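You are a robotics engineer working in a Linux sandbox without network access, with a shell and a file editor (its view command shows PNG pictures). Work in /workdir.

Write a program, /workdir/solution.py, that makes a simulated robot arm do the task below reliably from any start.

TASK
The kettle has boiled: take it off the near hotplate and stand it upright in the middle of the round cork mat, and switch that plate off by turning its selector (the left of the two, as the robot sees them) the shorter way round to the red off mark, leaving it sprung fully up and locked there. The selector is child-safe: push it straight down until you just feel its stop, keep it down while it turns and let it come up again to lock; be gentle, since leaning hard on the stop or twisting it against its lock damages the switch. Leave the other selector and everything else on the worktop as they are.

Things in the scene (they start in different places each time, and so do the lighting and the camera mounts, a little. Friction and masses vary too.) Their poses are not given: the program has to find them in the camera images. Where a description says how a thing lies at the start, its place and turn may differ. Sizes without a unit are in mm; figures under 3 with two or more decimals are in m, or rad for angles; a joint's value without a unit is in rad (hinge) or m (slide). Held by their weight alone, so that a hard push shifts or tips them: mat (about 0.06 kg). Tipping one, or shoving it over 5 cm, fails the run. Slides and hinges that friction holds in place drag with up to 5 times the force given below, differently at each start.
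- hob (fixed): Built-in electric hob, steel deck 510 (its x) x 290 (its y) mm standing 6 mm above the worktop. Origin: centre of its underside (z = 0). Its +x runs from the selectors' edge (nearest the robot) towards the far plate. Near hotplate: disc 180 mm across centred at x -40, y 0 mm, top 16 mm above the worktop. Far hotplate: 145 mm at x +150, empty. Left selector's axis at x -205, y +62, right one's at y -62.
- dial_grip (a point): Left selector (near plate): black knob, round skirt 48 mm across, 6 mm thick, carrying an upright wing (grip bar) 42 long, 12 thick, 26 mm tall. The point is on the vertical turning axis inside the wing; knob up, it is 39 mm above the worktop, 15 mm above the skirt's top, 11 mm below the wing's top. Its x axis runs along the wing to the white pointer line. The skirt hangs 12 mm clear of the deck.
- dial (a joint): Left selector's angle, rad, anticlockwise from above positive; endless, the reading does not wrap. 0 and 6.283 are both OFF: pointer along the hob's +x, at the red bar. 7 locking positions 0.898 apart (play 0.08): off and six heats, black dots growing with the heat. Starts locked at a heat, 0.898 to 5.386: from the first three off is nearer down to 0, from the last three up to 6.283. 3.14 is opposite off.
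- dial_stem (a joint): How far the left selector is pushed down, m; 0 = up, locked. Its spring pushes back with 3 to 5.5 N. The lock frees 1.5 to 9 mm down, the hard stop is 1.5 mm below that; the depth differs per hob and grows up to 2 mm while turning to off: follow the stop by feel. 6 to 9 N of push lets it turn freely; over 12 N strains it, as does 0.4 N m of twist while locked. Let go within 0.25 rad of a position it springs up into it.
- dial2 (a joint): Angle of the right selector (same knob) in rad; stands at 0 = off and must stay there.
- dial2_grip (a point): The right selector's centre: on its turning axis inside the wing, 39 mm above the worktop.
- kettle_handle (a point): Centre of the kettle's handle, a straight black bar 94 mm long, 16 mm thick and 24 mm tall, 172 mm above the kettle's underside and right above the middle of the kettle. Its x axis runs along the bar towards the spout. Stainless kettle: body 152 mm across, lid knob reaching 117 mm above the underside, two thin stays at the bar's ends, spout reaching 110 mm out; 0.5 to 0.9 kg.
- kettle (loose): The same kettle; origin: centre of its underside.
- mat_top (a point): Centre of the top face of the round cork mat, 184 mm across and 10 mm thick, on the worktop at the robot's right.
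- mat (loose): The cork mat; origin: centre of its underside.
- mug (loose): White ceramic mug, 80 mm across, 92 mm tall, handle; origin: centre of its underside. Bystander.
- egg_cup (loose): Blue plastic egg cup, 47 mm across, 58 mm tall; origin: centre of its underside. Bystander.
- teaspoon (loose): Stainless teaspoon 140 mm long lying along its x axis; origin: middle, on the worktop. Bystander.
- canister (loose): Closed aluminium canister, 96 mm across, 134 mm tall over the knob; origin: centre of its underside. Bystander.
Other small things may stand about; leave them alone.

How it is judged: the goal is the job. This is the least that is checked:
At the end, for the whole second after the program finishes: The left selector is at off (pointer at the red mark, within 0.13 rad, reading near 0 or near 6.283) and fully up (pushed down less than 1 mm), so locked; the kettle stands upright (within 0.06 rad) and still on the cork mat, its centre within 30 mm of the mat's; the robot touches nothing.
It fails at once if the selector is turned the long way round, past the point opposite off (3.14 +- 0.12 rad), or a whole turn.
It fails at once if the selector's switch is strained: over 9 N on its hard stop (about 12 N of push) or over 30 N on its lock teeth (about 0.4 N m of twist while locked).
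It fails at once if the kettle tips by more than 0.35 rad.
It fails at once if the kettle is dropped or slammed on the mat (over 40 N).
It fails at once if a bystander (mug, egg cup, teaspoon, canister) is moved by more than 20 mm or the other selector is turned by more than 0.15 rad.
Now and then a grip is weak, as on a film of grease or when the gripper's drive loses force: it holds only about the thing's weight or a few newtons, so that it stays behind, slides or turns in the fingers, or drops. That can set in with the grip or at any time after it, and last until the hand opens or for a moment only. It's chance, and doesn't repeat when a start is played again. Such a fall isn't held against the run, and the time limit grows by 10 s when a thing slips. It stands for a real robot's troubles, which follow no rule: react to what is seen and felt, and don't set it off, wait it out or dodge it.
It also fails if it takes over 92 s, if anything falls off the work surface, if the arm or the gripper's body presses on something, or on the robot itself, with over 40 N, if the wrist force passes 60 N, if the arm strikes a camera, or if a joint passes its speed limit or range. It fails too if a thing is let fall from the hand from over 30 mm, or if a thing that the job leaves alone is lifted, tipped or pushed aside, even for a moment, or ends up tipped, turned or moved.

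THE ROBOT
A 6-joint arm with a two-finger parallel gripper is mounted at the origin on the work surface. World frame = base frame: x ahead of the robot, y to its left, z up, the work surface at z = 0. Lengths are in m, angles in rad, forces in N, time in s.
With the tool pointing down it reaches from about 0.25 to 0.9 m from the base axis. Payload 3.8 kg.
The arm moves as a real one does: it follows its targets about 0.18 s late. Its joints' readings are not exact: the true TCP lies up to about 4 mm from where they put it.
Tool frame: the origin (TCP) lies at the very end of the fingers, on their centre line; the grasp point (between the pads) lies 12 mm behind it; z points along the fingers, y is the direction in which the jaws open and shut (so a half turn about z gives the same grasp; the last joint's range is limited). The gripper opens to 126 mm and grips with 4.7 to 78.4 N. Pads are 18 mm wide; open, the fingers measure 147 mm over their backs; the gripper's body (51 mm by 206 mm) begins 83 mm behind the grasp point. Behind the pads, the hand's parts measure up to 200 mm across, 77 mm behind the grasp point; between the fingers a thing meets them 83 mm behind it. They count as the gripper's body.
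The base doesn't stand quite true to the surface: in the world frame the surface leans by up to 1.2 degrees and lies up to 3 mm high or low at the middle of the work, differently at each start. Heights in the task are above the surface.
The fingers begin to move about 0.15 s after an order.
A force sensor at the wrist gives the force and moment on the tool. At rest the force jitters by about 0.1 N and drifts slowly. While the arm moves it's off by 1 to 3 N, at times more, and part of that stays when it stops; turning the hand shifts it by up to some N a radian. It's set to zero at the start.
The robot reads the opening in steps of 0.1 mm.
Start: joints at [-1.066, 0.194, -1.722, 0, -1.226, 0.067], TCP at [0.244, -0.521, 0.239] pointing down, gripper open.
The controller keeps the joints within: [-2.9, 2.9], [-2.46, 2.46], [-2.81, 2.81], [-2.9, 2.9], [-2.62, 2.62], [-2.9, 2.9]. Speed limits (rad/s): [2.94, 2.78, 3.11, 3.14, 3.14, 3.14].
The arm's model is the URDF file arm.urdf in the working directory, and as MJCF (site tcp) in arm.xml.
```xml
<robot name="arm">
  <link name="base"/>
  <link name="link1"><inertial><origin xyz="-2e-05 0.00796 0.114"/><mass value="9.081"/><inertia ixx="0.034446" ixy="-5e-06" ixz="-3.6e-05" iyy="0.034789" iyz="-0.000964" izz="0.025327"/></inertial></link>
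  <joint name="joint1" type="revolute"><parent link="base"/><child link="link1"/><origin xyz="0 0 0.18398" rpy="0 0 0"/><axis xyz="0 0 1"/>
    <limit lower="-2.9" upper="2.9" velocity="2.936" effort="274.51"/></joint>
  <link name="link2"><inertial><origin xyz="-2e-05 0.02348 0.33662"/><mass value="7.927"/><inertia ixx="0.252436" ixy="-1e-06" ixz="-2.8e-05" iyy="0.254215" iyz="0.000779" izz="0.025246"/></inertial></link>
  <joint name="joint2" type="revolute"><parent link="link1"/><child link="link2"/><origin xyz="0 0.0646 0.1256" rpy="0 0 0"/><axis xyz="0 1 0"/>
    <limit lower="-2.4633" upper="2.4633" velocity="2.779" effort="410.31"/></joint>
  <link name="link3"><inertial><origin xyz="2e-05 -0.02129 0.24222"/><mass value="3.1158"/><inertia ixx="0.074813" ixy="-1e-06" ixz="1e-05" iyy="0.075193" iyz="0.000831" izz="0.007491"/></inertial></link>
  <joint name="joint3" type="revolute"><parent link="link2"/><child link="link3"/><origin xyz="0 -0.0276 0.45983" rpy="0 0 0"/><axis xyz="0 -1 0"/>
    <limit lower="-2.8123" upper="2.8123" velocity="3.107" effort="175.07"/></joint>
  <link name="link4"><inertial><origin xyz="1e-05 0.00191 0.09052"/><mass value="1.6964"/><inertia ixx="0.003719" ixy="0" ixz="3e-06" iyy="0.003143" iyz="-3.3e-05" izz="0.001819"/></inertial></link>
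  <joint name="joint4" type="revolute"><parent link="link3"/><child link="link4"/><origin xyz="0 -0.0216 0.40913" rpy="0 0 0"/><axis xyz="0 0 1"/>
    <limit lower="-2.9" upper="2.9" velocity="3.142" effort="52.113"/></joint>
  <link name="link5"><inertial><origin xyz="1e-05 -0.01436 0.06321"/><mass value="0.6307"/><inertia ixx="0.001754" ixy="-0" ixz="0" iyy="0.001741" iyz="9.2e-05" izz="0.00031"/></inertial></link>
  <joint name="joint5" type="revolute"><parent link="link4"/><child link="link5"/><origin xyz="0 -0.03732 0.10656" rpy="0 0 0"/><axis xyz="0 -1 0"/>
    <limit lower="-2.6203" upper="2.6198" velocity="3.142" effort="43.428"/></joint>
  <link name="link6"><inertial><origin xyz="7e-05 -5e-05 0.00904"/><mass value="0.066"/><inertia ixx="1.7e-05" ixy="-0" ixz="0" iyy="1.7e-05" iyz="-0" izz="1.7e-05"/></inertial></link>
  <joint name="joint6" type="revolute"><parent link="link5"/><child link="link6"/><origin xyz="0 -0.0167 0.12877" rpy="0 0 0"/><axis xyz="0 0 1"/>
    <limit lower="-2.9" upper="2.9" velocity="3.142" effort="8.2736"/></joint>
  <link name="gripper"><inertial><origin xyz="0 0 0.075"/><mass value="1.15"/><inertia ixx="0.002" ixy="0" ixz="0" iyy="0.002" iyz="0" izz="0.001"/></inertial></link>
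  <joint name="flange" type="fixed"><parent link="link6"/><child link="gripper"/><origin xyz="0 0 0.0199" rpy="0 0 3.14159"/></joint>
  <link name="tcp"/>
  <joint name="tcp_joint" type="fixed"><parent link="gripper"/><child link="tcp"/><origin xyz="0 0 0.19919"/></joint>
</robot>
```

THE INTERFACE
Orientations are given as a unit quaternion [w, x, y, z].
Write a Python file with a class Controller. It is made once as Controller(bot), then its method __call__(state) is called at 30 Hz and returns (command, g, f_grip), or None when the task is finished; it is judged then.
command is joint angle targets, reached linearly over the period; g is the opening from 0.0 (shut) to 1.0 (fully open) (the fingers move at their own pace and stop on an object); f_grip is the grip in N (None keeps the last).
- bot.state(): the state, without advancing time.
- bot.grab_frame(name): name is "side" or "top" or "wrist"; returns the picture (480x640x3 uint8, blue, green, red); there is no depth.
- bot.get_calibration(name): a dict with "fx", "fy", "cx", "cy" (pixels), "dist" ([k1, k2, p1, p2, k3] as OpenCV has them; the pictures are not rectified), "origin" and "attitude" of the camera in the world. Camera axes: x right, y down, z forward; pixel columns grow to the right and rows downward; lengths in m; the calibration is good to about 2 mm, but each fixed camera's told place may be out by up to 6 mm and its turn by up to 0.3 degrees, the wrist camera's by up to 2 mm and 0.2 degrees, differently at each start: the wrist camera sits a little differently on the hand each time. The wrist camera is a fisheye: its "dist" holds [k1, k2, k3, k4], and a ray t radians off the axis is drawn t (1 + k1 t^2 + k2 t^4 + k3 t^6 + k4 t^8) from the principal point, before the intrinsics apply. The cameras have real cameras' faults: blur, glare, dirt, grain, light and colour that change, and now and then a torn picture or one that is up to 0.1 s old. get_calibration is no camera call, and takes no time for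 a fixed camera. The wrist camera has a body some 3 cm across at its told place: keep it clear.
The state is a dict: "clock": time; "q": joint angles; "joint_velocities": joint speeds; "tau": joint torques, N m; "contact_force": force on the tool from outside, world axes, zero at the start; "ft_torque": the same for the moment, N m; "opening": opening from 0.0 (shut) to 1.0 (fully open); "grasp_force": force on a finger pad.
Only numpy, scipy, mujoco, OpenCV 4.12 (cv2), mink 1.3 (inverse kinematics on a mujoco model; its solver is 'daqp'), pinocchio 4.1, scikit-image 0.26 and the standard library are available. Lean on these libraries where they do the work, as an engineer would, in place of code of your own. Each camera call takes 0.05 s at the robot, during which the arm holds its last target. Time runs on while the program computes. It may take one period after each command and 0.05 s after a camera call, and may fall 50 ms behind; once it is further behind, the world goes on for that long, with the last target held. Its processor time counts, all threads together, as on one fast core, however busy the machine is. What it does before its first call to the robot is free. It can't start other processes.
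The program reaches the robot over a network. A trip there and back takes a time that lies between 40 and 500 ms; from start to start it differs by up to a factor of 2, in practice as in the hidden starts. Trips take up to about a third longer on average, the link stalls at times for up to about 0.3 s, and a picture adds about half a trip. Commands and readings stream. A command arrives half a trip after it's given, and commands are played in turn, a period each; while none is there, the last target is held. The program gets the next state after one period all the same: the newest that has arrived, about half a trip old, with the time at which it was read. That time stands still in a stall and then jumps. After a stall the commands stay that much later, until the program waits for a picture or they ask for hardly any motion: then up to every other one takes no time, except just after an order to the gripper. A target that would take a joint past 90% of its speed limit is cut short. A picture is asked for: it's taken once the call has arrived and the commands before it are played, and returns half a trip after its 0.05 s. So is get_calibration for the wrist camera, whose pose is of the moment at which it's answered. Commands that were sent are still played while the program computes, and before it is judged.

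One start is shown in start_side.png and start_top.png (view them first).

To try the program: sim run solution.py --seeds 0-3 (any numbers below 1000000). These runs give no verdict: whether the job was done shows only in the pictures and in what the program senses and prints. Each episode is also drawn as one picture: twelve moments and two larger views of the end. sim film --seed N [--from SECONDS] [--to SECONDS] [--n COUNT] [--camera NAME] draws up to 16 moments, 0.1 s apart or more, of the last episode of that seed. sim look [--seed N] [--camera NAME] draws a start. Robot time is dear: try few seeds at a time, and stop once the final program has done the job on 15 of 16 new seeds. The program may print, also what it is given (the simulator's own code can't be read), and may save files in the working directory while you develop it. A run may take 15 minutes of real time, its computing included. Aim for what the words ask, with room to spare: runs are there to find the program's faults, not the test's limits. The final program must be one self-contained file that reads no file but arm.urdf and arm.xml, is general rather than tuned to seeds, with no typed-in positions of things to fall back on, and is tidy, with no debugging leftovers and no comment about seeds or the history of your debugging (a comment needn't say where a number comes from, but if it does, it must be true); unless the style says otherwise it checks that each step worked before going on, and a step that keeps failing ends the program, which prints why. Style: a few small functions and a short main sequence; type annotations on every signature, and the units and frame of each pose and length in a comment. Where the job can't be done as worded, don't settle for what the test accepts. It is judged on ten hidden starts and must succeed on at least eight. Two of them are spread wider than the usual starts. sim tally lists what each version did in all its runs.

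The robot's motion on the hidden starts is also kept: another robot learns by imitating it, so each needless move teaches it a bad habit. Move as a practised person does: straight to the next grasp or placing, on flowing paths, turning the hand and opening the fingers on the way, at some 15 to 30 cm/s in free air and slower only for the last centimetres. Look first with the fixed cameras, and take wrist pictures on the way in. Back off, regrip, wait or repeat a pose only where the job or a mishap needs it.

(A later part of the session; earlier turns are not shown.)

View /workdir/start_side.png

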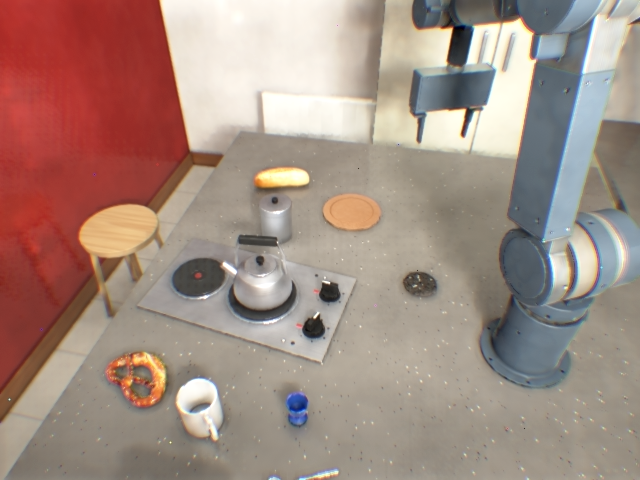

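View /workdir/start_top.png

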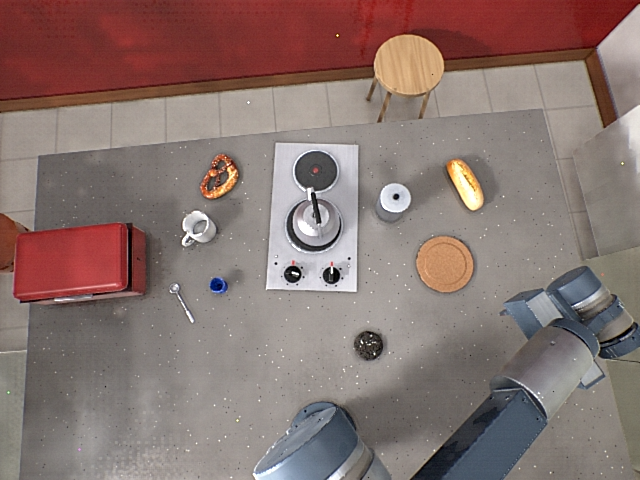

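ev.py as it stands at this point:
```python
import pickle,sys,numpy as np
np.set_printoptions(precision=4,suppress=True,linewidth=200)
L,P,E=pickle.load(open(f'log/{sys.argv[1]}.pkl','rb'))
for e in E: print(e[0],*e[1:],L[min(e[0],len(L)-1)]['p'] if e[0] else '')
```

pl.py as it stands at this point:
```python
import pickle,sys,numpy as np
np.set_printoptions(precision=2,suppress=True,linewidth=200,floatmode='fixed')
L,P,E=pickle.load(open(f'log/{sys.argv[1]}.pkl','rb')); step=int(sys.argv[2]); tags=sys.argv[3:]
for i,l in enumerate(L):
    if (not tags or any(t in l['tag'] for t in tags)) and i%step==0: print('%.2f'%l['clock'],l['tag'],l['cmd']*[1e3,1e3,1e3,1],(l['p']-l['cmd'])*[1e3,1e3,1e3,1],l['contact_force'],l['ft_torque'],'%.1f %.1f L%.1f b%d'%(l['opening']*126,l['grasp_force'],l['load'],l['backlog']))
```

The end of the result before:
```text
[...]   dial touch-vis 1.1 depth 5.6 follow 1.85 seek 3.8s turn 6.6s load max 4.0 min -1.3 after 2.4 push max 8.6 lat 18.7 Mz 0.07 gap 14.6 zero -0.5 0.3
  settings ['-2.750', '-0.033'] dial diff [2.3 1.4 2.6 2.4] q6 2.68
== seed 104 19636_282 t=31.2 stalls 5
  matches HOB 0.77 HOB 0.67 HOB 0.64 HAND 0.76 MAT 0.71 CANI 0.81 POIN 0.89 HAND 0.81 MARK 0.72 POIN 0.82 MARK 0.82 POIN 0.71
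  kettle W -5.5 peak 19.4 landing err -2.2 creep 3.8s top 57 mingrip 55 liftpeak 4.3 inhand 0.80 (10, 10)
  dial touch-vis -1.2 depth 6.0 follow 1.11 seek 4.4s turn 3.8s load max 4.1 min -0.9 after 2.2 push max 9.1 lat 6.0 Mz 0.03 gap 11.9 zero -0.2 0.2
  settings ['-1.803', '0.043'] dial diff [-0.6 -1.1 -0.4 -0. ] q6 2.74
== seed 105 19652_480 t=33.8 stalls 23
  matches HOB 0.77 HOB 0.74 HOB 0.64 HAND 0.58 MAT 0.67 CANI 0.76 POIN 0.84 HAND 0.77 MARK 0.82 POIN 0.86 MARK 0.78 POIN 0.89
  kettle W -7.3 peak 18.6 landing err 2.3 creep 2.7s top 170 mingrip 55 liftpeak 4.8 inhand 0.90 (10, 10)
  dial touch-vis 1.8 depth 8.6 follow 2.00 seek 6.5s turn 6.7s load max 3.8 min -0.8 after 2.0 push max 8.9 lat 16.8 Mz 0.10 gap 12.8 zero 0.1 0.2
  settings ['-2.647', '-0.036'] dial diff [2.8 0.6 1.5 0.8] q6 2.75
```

```bash
cd /workdir; python ev.py 19595_254 | grep -e HAND -e MAT -e CAN; python pl.py 19595_254 3 | awk '$1>5.9&&$1<17' | cut -c1-160;  python - <<'E'
import pickle,cv2,numpy as np
L,P,E=pickle.load(open(f'/workdir/log/19595_254.pkl','rb'))
cv2.imwrite('/workdir/pics/o.png',np.hstack([cv2.resize(p[1]['image'][60:,220:420],None,fx=1.6,fy=1.6,interpolation=cv2.INTER_CUBIC) for p in P[2:8]]))
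E
ls pics | grep 101
```

View /workdir/pics/o.png

```text
0 search HANDLE (array([ 0.6508, -0.    ,  0.188 , -0.1308]), 0.7262678742408752) 
0 search MAT (array([ 0.5715, -0.4119,  0.    ,  0.    ]), 0.79742032289505) 
0 search CANISTER_KNOB (array([ 0.7192, -0.3278,  0.    ,  0.    ]), 0.7578678131103516) 
0 refine HANDLE [ 0.6504  0.0004  0.188  -0.1695] 
0 refine MAT [ 0.5704 -0.4128  0.      0.    ] 
96 search HANDLE (array([ 0.6204,  0.0064,  0.188 , -0.2895]), 0.6513432860374451) [ 0.6353  0.0024  0.2431 -0.1707]
96 refine HANDLE [ 0.6218  0.0055  0.188  -0.1587] [ 0.6353  0.0024  0.2431 -0.1707]
434 search HANDLE (array([ 0.4324, -0.3019,  0.177 , -0.4818]), 0.76358562707901) [ 0.5036 -0.3989  0.3062 -0.1817]
434 refine HANDLE [ 0.4322 -0.2955  0.177  -0.61  ] [ 0.5036 -0.3989  0.3062 -0.1817]
475 search HANDLE (array([ 0.4022, -0.2755,  0.177 , -0.49  ]), 0.12471362203359604) [ 0.4201 -0.2877  0.2329 -0.6108]
483 search HANDLE (array([ 0.3822, -0.3235,  0.177 , -0.37  ]), 0.321063369512558) [ 0.4199 -0.2868  0.232  -0.61  ]
491 search HANDLE (array([ 0.4282, -0.2255,  0.177 , -0.91  ]), 0.4880574643611908) [ 0.4199 -0.2869  0.232  -0.61  ]
491 refine HANDLE [ 0.4277 -0.225   0.177  -0.8379] [ 0.4199 -0.2869  0.232  -0.61  ]
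5.97 grasp_kettle/wait [621.82   5.46 175.00  -0.16] [ 0.56  0.06  0.59 -0.00] [-1.16 -0.26  0.20] [ 0.01 -0.02 -0.02] 24.2 0.0 L0.0 b0
6.35 carry_kettle/move [621.82   5.46 175.15  -0.16] [ 0.13  0.04  0.01 -0.00] [-1.25  0.27  2.19] [0.29 0.03 0.04] 15.7 54.8 L0.0 b0
6.44 carry_kettle/move [621.82   5.46 176.31  -0.16] [ 0.13  0.04 -1.15 -0.00] [-1.43  0.25  2.31] [0.28 0.02 0.04] 15.7 54.8 L0.0 b0
6.55 carry_kettle/move [621.82   5.46 179.87  -0.16] [ 0.13  0.03 -4.71 -0.00] [-1.54  0.30  2.36] [0.28 0.05 0.03] 15.7 54.8 L0.0 b0
6.65 carry_kettle/move [621.82   5.46 186.68  -0.16] [  0.13   0.03 -11.53  -0.00] [-1.25  0.35  2.45] [0.27 0.04 0.04] 15.7 54.8 L0.0 b0
6.75 carry_kettle/move [621.82   5.46 196.20  -0.16] [  0.14   0.03 -21.04  -0.00] [-1.32  0.43  2.41] [0.28 0.04 0.04] 15.7 54.8 L0.0 b0
6.85 carry_kettle/move [621.82   5.46 207.98  -0.16] [  0.11   0.02 -32.84  -0.00] [1.18 0.05 0.07] [-0.20 -0.43 -0.05] 15.7 55.0 L0.0 b0
6.94 carry_kettle/move [621.82   5.46 222.90  -0.16] [ -2.86  -0.18 -46.84  -0.00] [ 0.13 -0.13 -6.05] [-0.02 -0.22  0.02] 15.7 55.0 L0.0 b0
7.05 carry_kettle/move [621.82   5.46 241.51  -0.16] [ -4.12  -0.26 -56.96  -0.00] [-0.66 -0.18 -9.33] [-0.00  0.42 -0.03] 15.7 55.0 L0.0 b0
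7.15 carry_kettle/move [621.82   5.46 262.70  -0.16] [ -2.51  -0.15 -64.30  -0.00] [-0.81 -1.17 -8.39] [ 0.01  0.07 -0.05] 15.7 55.0 L0.0 b0
7.25 carry_kettle/move [621.80   5.35 284.57  -0.16] [ -0.78   0.09 -69.59  -0.00] [-0.32 -0.51 -7.56] [ 0.00  0.12 -0.04] 15.7 55.0 L0.0 b0
7.35 carry_kettle/move [621.43   3.13 304.74  -0.16] [  0.03   2.33 -71.66   0.00] [-1.75 -0.01 -7.90] [ 0.02  0.14 -0.02] 15.7 55.0 L0.0 b0
7.45 carry_kettle/move [619.96  -5.60 319.53  -0.16] [  1.69  11.08 -66.96   0.00] [-1.05  0.10 -8.72] [ 0.04  0.18 -0.01] 15.7 55.0 L0.0 b0
7.55 carry_kettle/move [617.00 -23.24 326.95  -0.16] [  4.67  28.72 -54.06   0.00] [-1.08 -0.67 -7.60] [ 0.02  0.18 -0.05] 15.7 55.0 L0.0 b0
7.64 carry_kettle/move [612.91 -47.52 328.89  -0.16] [  8.84  53.00 -37.05   0.01] [-0.94 -0.15 -6.77] [ 0.03  0.18 -0.04] 15.7 55.0 L0.0 b0
7.75 carry_kettle/move [608.46 -74.01 329.00  -0.16] [ 13.16  77.03 -17.63   0.01] [-0.18  2.15 -6.75] [0.45 0.11 0.02] 15.7 55.0 L0.0 b0
7.85 carry_kettle/move [ 603.99 -100.64  329.00   -0.16] [15.86 90.95 -6.16  0.02] [-0.34  2.22 -6.79] [0.42 0.07 0.00] 15.7 55.0 L0.0 b0
7.95 carry_kettle/move [ 599.51 -127.27  329.00   -0.17] [16.67 95.54 -1.29  0.01] [-2.60  0.28 -7.69] [ 0.10  0.33 -0.03] 15.7 55.0 L0.0 b0
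8.04 carry_kettle/move [ 595.03 -153.89  329.00   -0.17] [18.45 98.72  1.59  0.01] [-0.86  0.83 -7.52] [ 0.02  0.13 -0.02] 15.7 55.0 L0.0 b0
8.15 carry_kettle/move [ 590.56 -180.52  329.00   -0.17] [19.28 96.51  3.53  0.01] [-0.69 -0.29 -7.22] [ 0.02  0.17 -0.03] 15.7 55.0 L0.0 b0
8.25 carry_kettle/move [ 586.08 -207.15  329.00   -0.17] [19.32 96.36  3.82  0.01] [ 0.54 -0.21 -8.35] [ 0.02  0.16 -0.01] 15.7 55.0 L0.0 b0
8.35 carry_kettle/move [ 581.61 -233.77  329.00   -0.17] [18.11 96.42  3.83  0.01] [ 1.11  0.03 -7.70] [-0.01  0.15 -0.01] 15.7 55.0 L0.0 b0
8.44 carry_kettle/move [ 577.13 -260.40  329.00   -0.17] [16.47 98.99  4.12  0.01] [-0.46  0.18 -8.26] [ 0.03  0.31 -0.03] 15.7 55.0 L0.0 b0
8.54 carry_kettle/move [ 572.66 -287.03  329.00   -0.17] [15.85 99.21  5.31  0.01] [-0.28 -0.56 -7.72] [ 0.02  0.21 -0.03] 15.7 55.0 L0.0 b0
8.65 carry_kettle/move [ 568.18 -313.65  329.00   -0.18] [15.91 96.95  5.91  0.01] [-0.61 -0.30 -7.77] [ 0.04  0.20 -0.05] 15.7 55.0 L0.0 b0
8.75 carry_kettle/move [ 563.71 -340.28  329.00   -0.18] [15.99 96.98  5.87  0.01] [-0.35 -0.49 -7.42] [ 0.03  0.22 -0.01] 15.7 55.0 L0.0 b0
8.85 carry_kettle/move [ 559.34 -366.29  328.53   -0.18] [15.90 96.40  6.31  0.01] [-0.36 -0.15 -8.17] [ 0.02  0.20 -0.03] 15.7 55.0 L0.0 b0
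8.95 carry_kettle/move [ 555.66 -388.14  324.95   -0.18] [15.17 91.66  9.99  0.01] [-0.50 -0.91 -7.77] [ 0.03  0.20 -0.01] 15.7 55.0 L0.0 b0
9.05 carry_kettle/move [ 553.37 -401.76  315.18   -0.18] [13.06 78.68 19.87  0.01] [-0.58 -0.36 -7.23] [ 0.03  0.21 -0.04] 15.7 55.0 L0.0 b0
9.15 carry_kettle/move [ 552.50 -406.98  299.10   -0.18] [ 9.71 57.57 35.82  0.01] [-0.04 -0.11 -7.90] [-0.01  0.25 -0.03] 15.7 55.0 L0.0 b0
9.25 carry_kettle/move [ 552.37 -407.74  279.67   -0.18] [ 6.14 34.13 53.40  0.00] [ 0.23 -2.21 -6.88] [-0.25  0.12 -0.04] 15.7 55.0 L0.0 b0
9.35 carry_kettle/move [ 552.37 -407.74  259.67   -0.18] [ 1.49 16.64 66.25  0.00] [-1.78 -0.76 -6.69] [-0.15  0.42 -0.03] 15.7 55.0 L0.0 b0
9.45 carry_kettle/move [ 552.37 -407.74  240.03   -0.18] [ 1.64  4.81 72.74 -0.00] [-0.94 -2.11 -6.29] [-0.31  0.17 -0.04] 15.7 55.0 L0.0 b0
9.55 carry_kettle/move [ 552.37 -407.74  223.17   -0.18] [ 2.51  0.13 71.34 -0.00] [-0.09 -1.30 -7.00] [-0.18  0.07 -0.07] 15.7 55.0 L0.0 b0
9.65 carry_kettle/move [ 552.37 -407.74  212.26   -0.18] [ 1.00  0.44 61.18  0.00] [-1.37 -0.58 -8.04] [ 0.07  0.31 -0.02] 15.7 55.0 L0.0 b0
9.75 carry_kettle/move [ 552.37 -407.74  207.78   -0.18] [ 0.82  0.56 45.81  0.00] [-0.15 -0.00 -7.97] [ 0.01  0.18 -0.03] 15.7 55.0 L0.0 b0
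9.85 carry_kettle/move [ 552.37 -407.74  207.01   -0.18] [ 0.71  0.63 28.55  0.00] [-1.42 -0.50 -6.94] [ 0.02  0.18 -0.02] 15.7 55.0 L0.0 b0
10.22 set_kettle_down/move [ 552.37 -407.74  206.80   -0.18] [ 0.44 -0.08  1.58  0.00] [-0.00 -0.47 -7.96] [ 0.02  0.19 -0.03] 15.7 55.0 L0.0 b0
10.32 set_kettle_down/move [ 552.37 -407.74  204.40   -0.18] [ 0.51 -0.46  3.89 -0.00] [-0.12 -0.15 -7.65] [-0.00  0.18 -0.02] 15.7 55.0 L0.0 b0
10.43 set_kettle_down/move [ 552.37 -407.74  199.66   -0.18] [ 0.30 -0.37  8.30 -0.00] [-0.32 -0.41 -7.50] [ 0.03  0.17 -0.03] 15.7 55.0 L0.0 b0
10.53 set_kettle_down/move [ 552.37 -407.74  196.37   -0.18] [ 0.18 -0.29 11.25 -0.00] [-0.43 -0.30 -7.61] [ 0.04  0.21 -0.02] 15.7 55.0 L0.0 b0
10.62 set_kettle_down/move [ 552.37 -407.74  195.82   -0.18] [ 0.38 -0.42 10.17 -0.00] [-0.52 -0.26 -7.65] [ 0.02  0.18 -0.03] 15.7 55.0 L0.0 b0
10.72 set_kettle_down/creep [ 552.37 -407.74  195.32   -0.18] [ 0.26 -0.34  7.01 -0.00] [-0.18 -0.63 -7.94] [-0.00  0.15 -0.03] 15.7 55.0 L0.0 b0
10.82 set_kettle_down/creep [ 552.37 -407.74  194.82   -0.18] [-0.35  0.06  3.04 -0.00] [-0.28 -0.53 -8.39] [ 0.03  0.20 -0.02] 15.7 55.0 L0.0 b0
10.93 set_kettle_down/creep [ 552.37 -407.74  194.32   -0.18] [-0.61  0.22  1.20 -0.00] [-0.65 -0.22 -8.11] [ 0.04  0.23 -0.03] 15.7 55.0 L0.0 b0
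11.03 set_kettle_down/creep [ 552.37 -407.74  193.82   -0.18] [-0.18 -0.06  1.52 -0.00] [-0.30 -0.34 -7.95] [ 0.02  0.17 -0.02] 15.7 55.0 L0.0 b0
11.12 set_kettle_down/creep [ 552.37 -407.74  193.32   -0.18] [ 0.12 -0.24  2.01 -0.00] [-0.27 -0.55 -7.75] [ 0.03  0.20 -0.03] 15.7 55.0 L0.0 b0
11.22 set_kettle_down/creep [ 552.37 -407.74  192.82   -0.18] [ 0.29 -0.36  2.37 -0.00] [-0.54 -0.44 -7.80] [-0.01  0.14 -0.04] 15.7 55.0 L0.0 b0
11.32 set_kettle_down/creep [ 552.37 -407.74  192.32   -0.18] [-0.02 -0.16  2.31 -0.00] [-0.93 -0.37 -7.50] [ 0.03  0.21 -0.03] 15.7 55.0 L0.0 b0
11.43 set_kettle_down/creep [ 552.37 -407.74  191.82   -0.18] [-0.18 -0.06  1.65 -0.00] [-0.88 -0.06 -7.67] [ 0.01  0.18 -0.02] 15.7 55.0 L0.0 b0
11.52 set_kettle_down/creep [ 552.37 -407.74  191.32   -0.18] [-0.19 -0.04  1.45 -0.00] [-0.86 -0.52 -7.57] [ 0.03  0.19 -0.04] 15.7 55.0 L0.0 b0
11.62 set_kettle_down/creep [ 552.37 -407.74  190.82   -0.18] [-0.13 -0.09  1.51 -0.00] [-0.94 -0.52 -7.72] [ 0.03  0.17 -0.05] 15.7 55.0 L0.0 b0
11.72 set_kettle_down/creep [ 552.37 -407.74  190.32   -0.18] [-0.09 -0.12  1.64 -0.00] [-0.90 -1.03 -7.50] [ 0.02  0.16 -0.06] 15.7 55.0 L0.0 b0
11.82 set_kettle_down/creep [ 552.37 -407.74  189.82   -0.18] [-0.08 -0.12  1.71 -0.00] [-1.01 -0.44 -7.60] [ 0.01  0.17 -0.05] 15.7 55.0 L0.0 b0
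11.93 set_kettle_down/creep [ 552.37 -407.74  189.32   -0.18] [-0.09 -0.11  1.71 -0.00] [-0.92 -0.17 -7.27] [ 0.01  0.16 -0.03] 15.7 55.0 L0.0 b0
12.02 set_kettle_down/creep [ 552.37 -407.74  188.82   -0.18] [-0.09 -0.11  1.75 -0.00] [-0.94 -0.20 -7.64] [ 0.00  0.17 -0.04] 15.7 55.0 L0.0 b0
12.12 set_kettle_down/creep [ 552.37 -407.74  188.32   -0.18] [-0.09 -0.11  1.71 -0.00] [-0.67 -0.28 -7.72] [ 0.03  0.19 -0.03] 15.7 55.0 L0.0 b0
12.22 set_kettle_down/creep [ 552.37 -407.74  187.82   -0.18] [-0.09 -0.12  1.75 -0.00] [-0.48 -0.08 -7.87] [ 0.04  0.20 -0.02] 15.7 55.0 L0.0 b0
12.32 set_kettle_down/creep [ 552.37 -407.74  187.32   -0.18] [-0.09 -0.11  1.76 -0.00] [-0.14 -0.31 -7.75] [ 0.01  0.19 -0.02] 15.7 55.0 L0.0 b0
12.43 set_kettle_down/creep [ 552.37 -407.74  186.82   -0.18] [-0.08 -0.11  1.71 -0.00] [-0.04 -0.26 -7.78] [ 0.02  0.18 -0.01] 15.7 55.0 L0.0 b0
12.53 set_kettle_down/creep [ 552.37 -407.74  186.32   -0.18] [-0.09 -0.11  1.72 -0.00] [-0.54 -0.19 -7.68] [ 0.02  0.20 -0.02] 15.7 55.0 L0.0 b0
12.62 set_kettle_down/creep [ 552.37 -407.74  185.82   -0.18] [-0.09 -0.11  1.72 -0.00] [-0.19 -0.50 -7.87] [ 0.03  0.19 -0.04] 15.7 55.0 L0.0 b0
12.72 set_kettle_down/creep [ 552.37 -407.74  185.32   -0.18] [-0.09 -0.11  1.76 -0.00] [-0.71 -0.00 -7.61] [ 0.02  0.17 -0.00] 15.7 55.0 L0.0 b0
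12.82 set_kettle_down/creep [ 552.37 -407.74  184.82   -0.18] [-0.09 -0.11  1.73 -0.00] [-0.40  0.00 -7.17] [ 0.00  0.17 -0.02] 15.7 55.0 L0.0 b0
12.92 set_kettle_down/creep [ 552.37 -407.74  184.32   -0.18] [-0.08 -0.12  1.80 -0.00] [-0.56 -0.29 -7.64] [ 0.02  0.17 -0.03] 15.7 55.0 L0.0 b0
13.03 set_kettle_down/creep [ 552.37 -407.74  183.82   -0.18] [-0.08 -0.11  1.76 -0.00] [-0.88  0.04 -7.91] [ 0.04  0.18 -0.02] 15.7 55.0 L0.0 b0
13.12 set_kettle_down/creep [ 552.37 -407.74  183.32   -0.18] [-0.09 -0.11  1.76 -0.00] [-0.63 -0.23 -7.80] [ 0.02  0.18 -0.03] 15.7 55.0 L0.0 b0
13.22 set_kettle_down/creep [ 552.37 -407.74  182.82   -0.18] [-0.09 -0.11  1.80 -0.00] [-0.26 -0.44 -7.76] [ 0.03  0.20 -0.04] 15.7 55.0 L0.0 b0
13.32 set_kettle_down/creep [ 552.37 -407.74  182.32   -0.18] [-0.09 -0.11  1.80 -0.00] [-0.49 -0.04 -7.84] [ 0.02  0.19 -0.01] 15.7 55.0 L0.0 b0
13.42 set_kettle_down/creep [ 552.37 -407.74  181.82   -0.18] [-0.09 -0.12  1.80 -0.00] [-0.41 -0.35 -7.64] [ 0.04  0.18 -0.02] 15.7 55.0 L0.0 b0
13.53 set_kettle_down/creep [ 552.37 -407.74  181.32   -0.18] [-0.09 -0.11  1.76 -0.00] [-0.48 -0.62 -7.35] [ 0.02  0.18 -0.03] 15.7 55.0 L0.0 b0
13.62 set_kettle_down/creep [ 552.37 -407.74  180.82   -0.18] [-0.09 -0.11  1.75 -0.00] [-0.51 -0.22 -7.53] [ 0.01  0.18 -0.01] 15.7 55.0 L0.0 b0
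13.72 set_kettle_down/creep [ 552.37 -407.74  180.32   -0.18] [-0.09 -0.11  1.76 -0.00] [-0.84 -0.17 -7.64] [ 0.02  0.17 -0.03] 15.7 55.0 L0.0 b0
13.82 set_kettle_down/creep [ 552.37 -407.74  179.82   -0.18] [-0.09 -0.12  1.76 -0.00] [-0.73 -0.24 -7.56] [ 0.03  0.18 -0.04] 15.7 55.0 L0.0 b0
13.92 set_kettle_down/creep [ 552.37 -407.74  179.32   -0.18] [-0.08 -0.11  1.80 -0.00] [-0.79 -0.69 -7.70] [ 0.02  0.17 -0.04] 15.7 55.0 L0.0 b0
14.03 set_kettle_down/creep [ 552.37 -407.74  178.82   -0.18] [-0.08 -0.12  1.76 -0.00] [-0.32 -0.57 -8.31] [ 0.02  0.19 -0.02] 15.7 55.0 L0.0 b0
14.12 set_kettle_down/creep [ 552.37 -407.74  178.32   -0.18] [-0.09 -0.12  1.76 -0.00] [-0.36 -0.22 -7.69] [ 0.02  0.19 -0.03] 15.7 55.0 L0.0 b0
14.22 set_kettle_down/creep [ 552.37 -407.74  177.82   -0.18] [-0.09 -0.11  1.76 -0.00] [-0.53 -0.35 -8.01] [ 0.03  0.19 -0.01] 15.7 55.0 L0.0 b0
14.32 set_kettle_down/creep [ 552.37 -407.74  177.32   -0.18] [-0.09 -0.11  1.76 -0.00] [-0.59 -0.19 -7.79] [ 0.03  0.18 -0.03] 15.7 55.0 L0.0 b0
14.43 set_kettle_down/creep [ 552.37 -407.74  176.82   -0.18] [-0.09 -0.12  1.76 -0.00] [-0.71 -0.69 -7.59] [ 0.03  0.18 -0.04] 15.7 55.0 L0.0 b0
14.52 set_kettle_down/creep [ 552.37 -407.74  176.32   -0.18] [-0.09 -0.11  1.80 -0.00] [-0.73 -0.30 -7.78] [ 0.02  0.17 -0.04] 15.7 55.0 L0.0 b0
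14.62 set_kettle_down/creep [ 552.37 -407.74  175.82   -0.18] [-0.09 -0.11  1.76 -0.00] [-0.71 -0.18 -7.21] [ 0.02  0.17 -0.02] 15.7 55.0 L0.0 b0
14.72 set_kettle_down/creep [ 552.37 -407.74  175.32   -0.18] [-0.09 -0.11  1.80 -0.00] [-1.17 -0.63 -7.34] [ 0.02  0.16 -0.04] 15.7 55.0 L0.0 b0
14.82 set_kettle_down/wait [ 552.37 -407.74  175.15   -0.18] [-0.06 -0.10  1.92 -0.00] [-0.90  1.55 -1.99] [ 0.36  0.13 -0.04] 15.7 55.0 L0.0 b0
14.93 wait [ 552.37 -407.74  175.15   -0.18] [ 0.18 -0.24  1.92 -0.00] [-1.37  3.84  3.79] [ 0.98  0.40 -0.05] 15.7 55.0 L0.0 b0
15.03 wait [ 552.37 -407.74  175.15   -0.18] [ 0.20 -0.23  1.90 -0.00] [-1.58  5.39  8.26] [ 1.29  0.48 -0.05] 15.7 55.0 L0.0 b0
15.12 find_kettle/move [ 552.37 -407.74  175.30   -0.18] [ 0.21 -0.24  1.74 -0.00] [-1.62  5.95  9.80] [ 1.43  0.49 -0.06] 15.7 55.0 L0.0 b0
15.22 find_kettle/move [ 552.37 -407.74  177.55   -0.18] [ 0.47 -0.46 -0.66 -0.00] [-0.47  2.12 -1.10] [ 0.51 -0.07 -0.02] 17.3 1.3 L0.0 b0
15.32 find_kettle/move [ 552.37 -407.74  185.27   -0.18] [ 0.79 -0.70 -9.39 -0.00] [-0.94 -0.34  0.19] [-0.00 -0.02 -0.04] 36.4 0.0 L0.0 b0
15.43 find_kettle/move [ 551.98 -407.67  199.76   -0.18] [  0.85  -0.55 -24.50  -0.00] [-1.24 -0.26 -0.27] [ 0.01 -0.01 -0.02] 58.4 0.0 L0.0 b0
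15.53 find_kettle/move [ 549.23 -407.17  219.13   -0.18] [  3.61  -1.06 -43.84  -0.00] [-0.88 -0.17  0.07] [ 0.01 -0.02 -0.03] 68.6 0.0 L0.0 b0
15.62 find_kettle/move [ 542.02 -405.87  240.54   -0.18] [  8.82  -1.05 -65.10  -0.00] [-1.02  0.12 -1.53] [ 0.01 -0.01 -0.03] 69.8 0.0 L0.0 b0
15.72 find_kettle/move [ 530.48 -403.79  262.73   -0.18] [ 18.12  -1.67 -80.68  -0.00] [-0.98  0.13 -1.67] [ 0.00  0.00 -0.03] 69.9 0.0 L0.0 b0
15.82 find_kettle/move [ 517.99 -401.54  283.30   -0.18] [ 31.19  -4.30 -80.17  -0.00] [-0.26 -0.91 -0.82] [-0.01 -0.05 -0.04] 69.9 0.0 L0.0 b0
15.93 find_kettle/move [ 508.81 -399.88  298.07   -0.18] [ 38.44  -4.95 -70.84   0.00] [-0.87 -0.93  0.36] [-0.01 -0.07 -0.03] 69.9 0.0 L0.0 b0
16.02 find_kettle/move [ 504.38 -399.08  305.20   -0.18] [ 34.80  -3.64 -55.46   0.00] [-1.27 -0.91 -0.78] [ 0.02 -0.04 -0.05] 69.9 0.0 L0.0 b0
16.12 find_kettle/move [ 503.31 -398.88  306.92   -0.18] [ 25.64  -2.52 -34.42   0.00] [-0.39 -0.30  0.16] [ 0.01  0.00 -0.03] 69.9 0.0 L0.0 b0
16.23 find_kettle/sight_handle/look/wait [ 503.26 -398.88  307.00   -0.18] [ 16.11  -1.74 -14.68   0.00] [-1.10 -0.22  1.00] [ 0.02  0.02 -0.03] 69.9 0.0 L0.0 b
16.32 find_kettle/sight_handle/look/wait [ 503.26 -398.88  307.00   -0.18] [ 8.50 -1.30 -2.75  0.00] [-0.80 -0.19  1.12] [ 0.01  0.03 -0.02] 69.9 0.0 L0.0 b0
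16.43 find_kettle/sight_handle/look/wait [ 503.26 -398.88  307.00   -0.18] [ 3.54 -0.64  0.36  0.00] [-1.09 -0.19  0.39] [ 0.00  0.01 -0.03] 69.9 0.0 L0.0 b0
16.86 grasp_kettle/move [ 503.15 -398.73  306.90   -0.18] [ 0.35 -0.16 -0.68  0.00] [-0.29 -0.13  0.18] [-0.00 -0.01 -0.02] 69.9 0.0 L0.0 b0
16.95 grasp_kettle/move [ 501.55 -396.58  305.46   -0.19] [ 1.90 -2.33  0.77  0.01] [-0.26 -0.45 -0.18] [-0.01 -0.02 -0.02] 69.9 0.0 L0.0 b0
film_42_101.png
```

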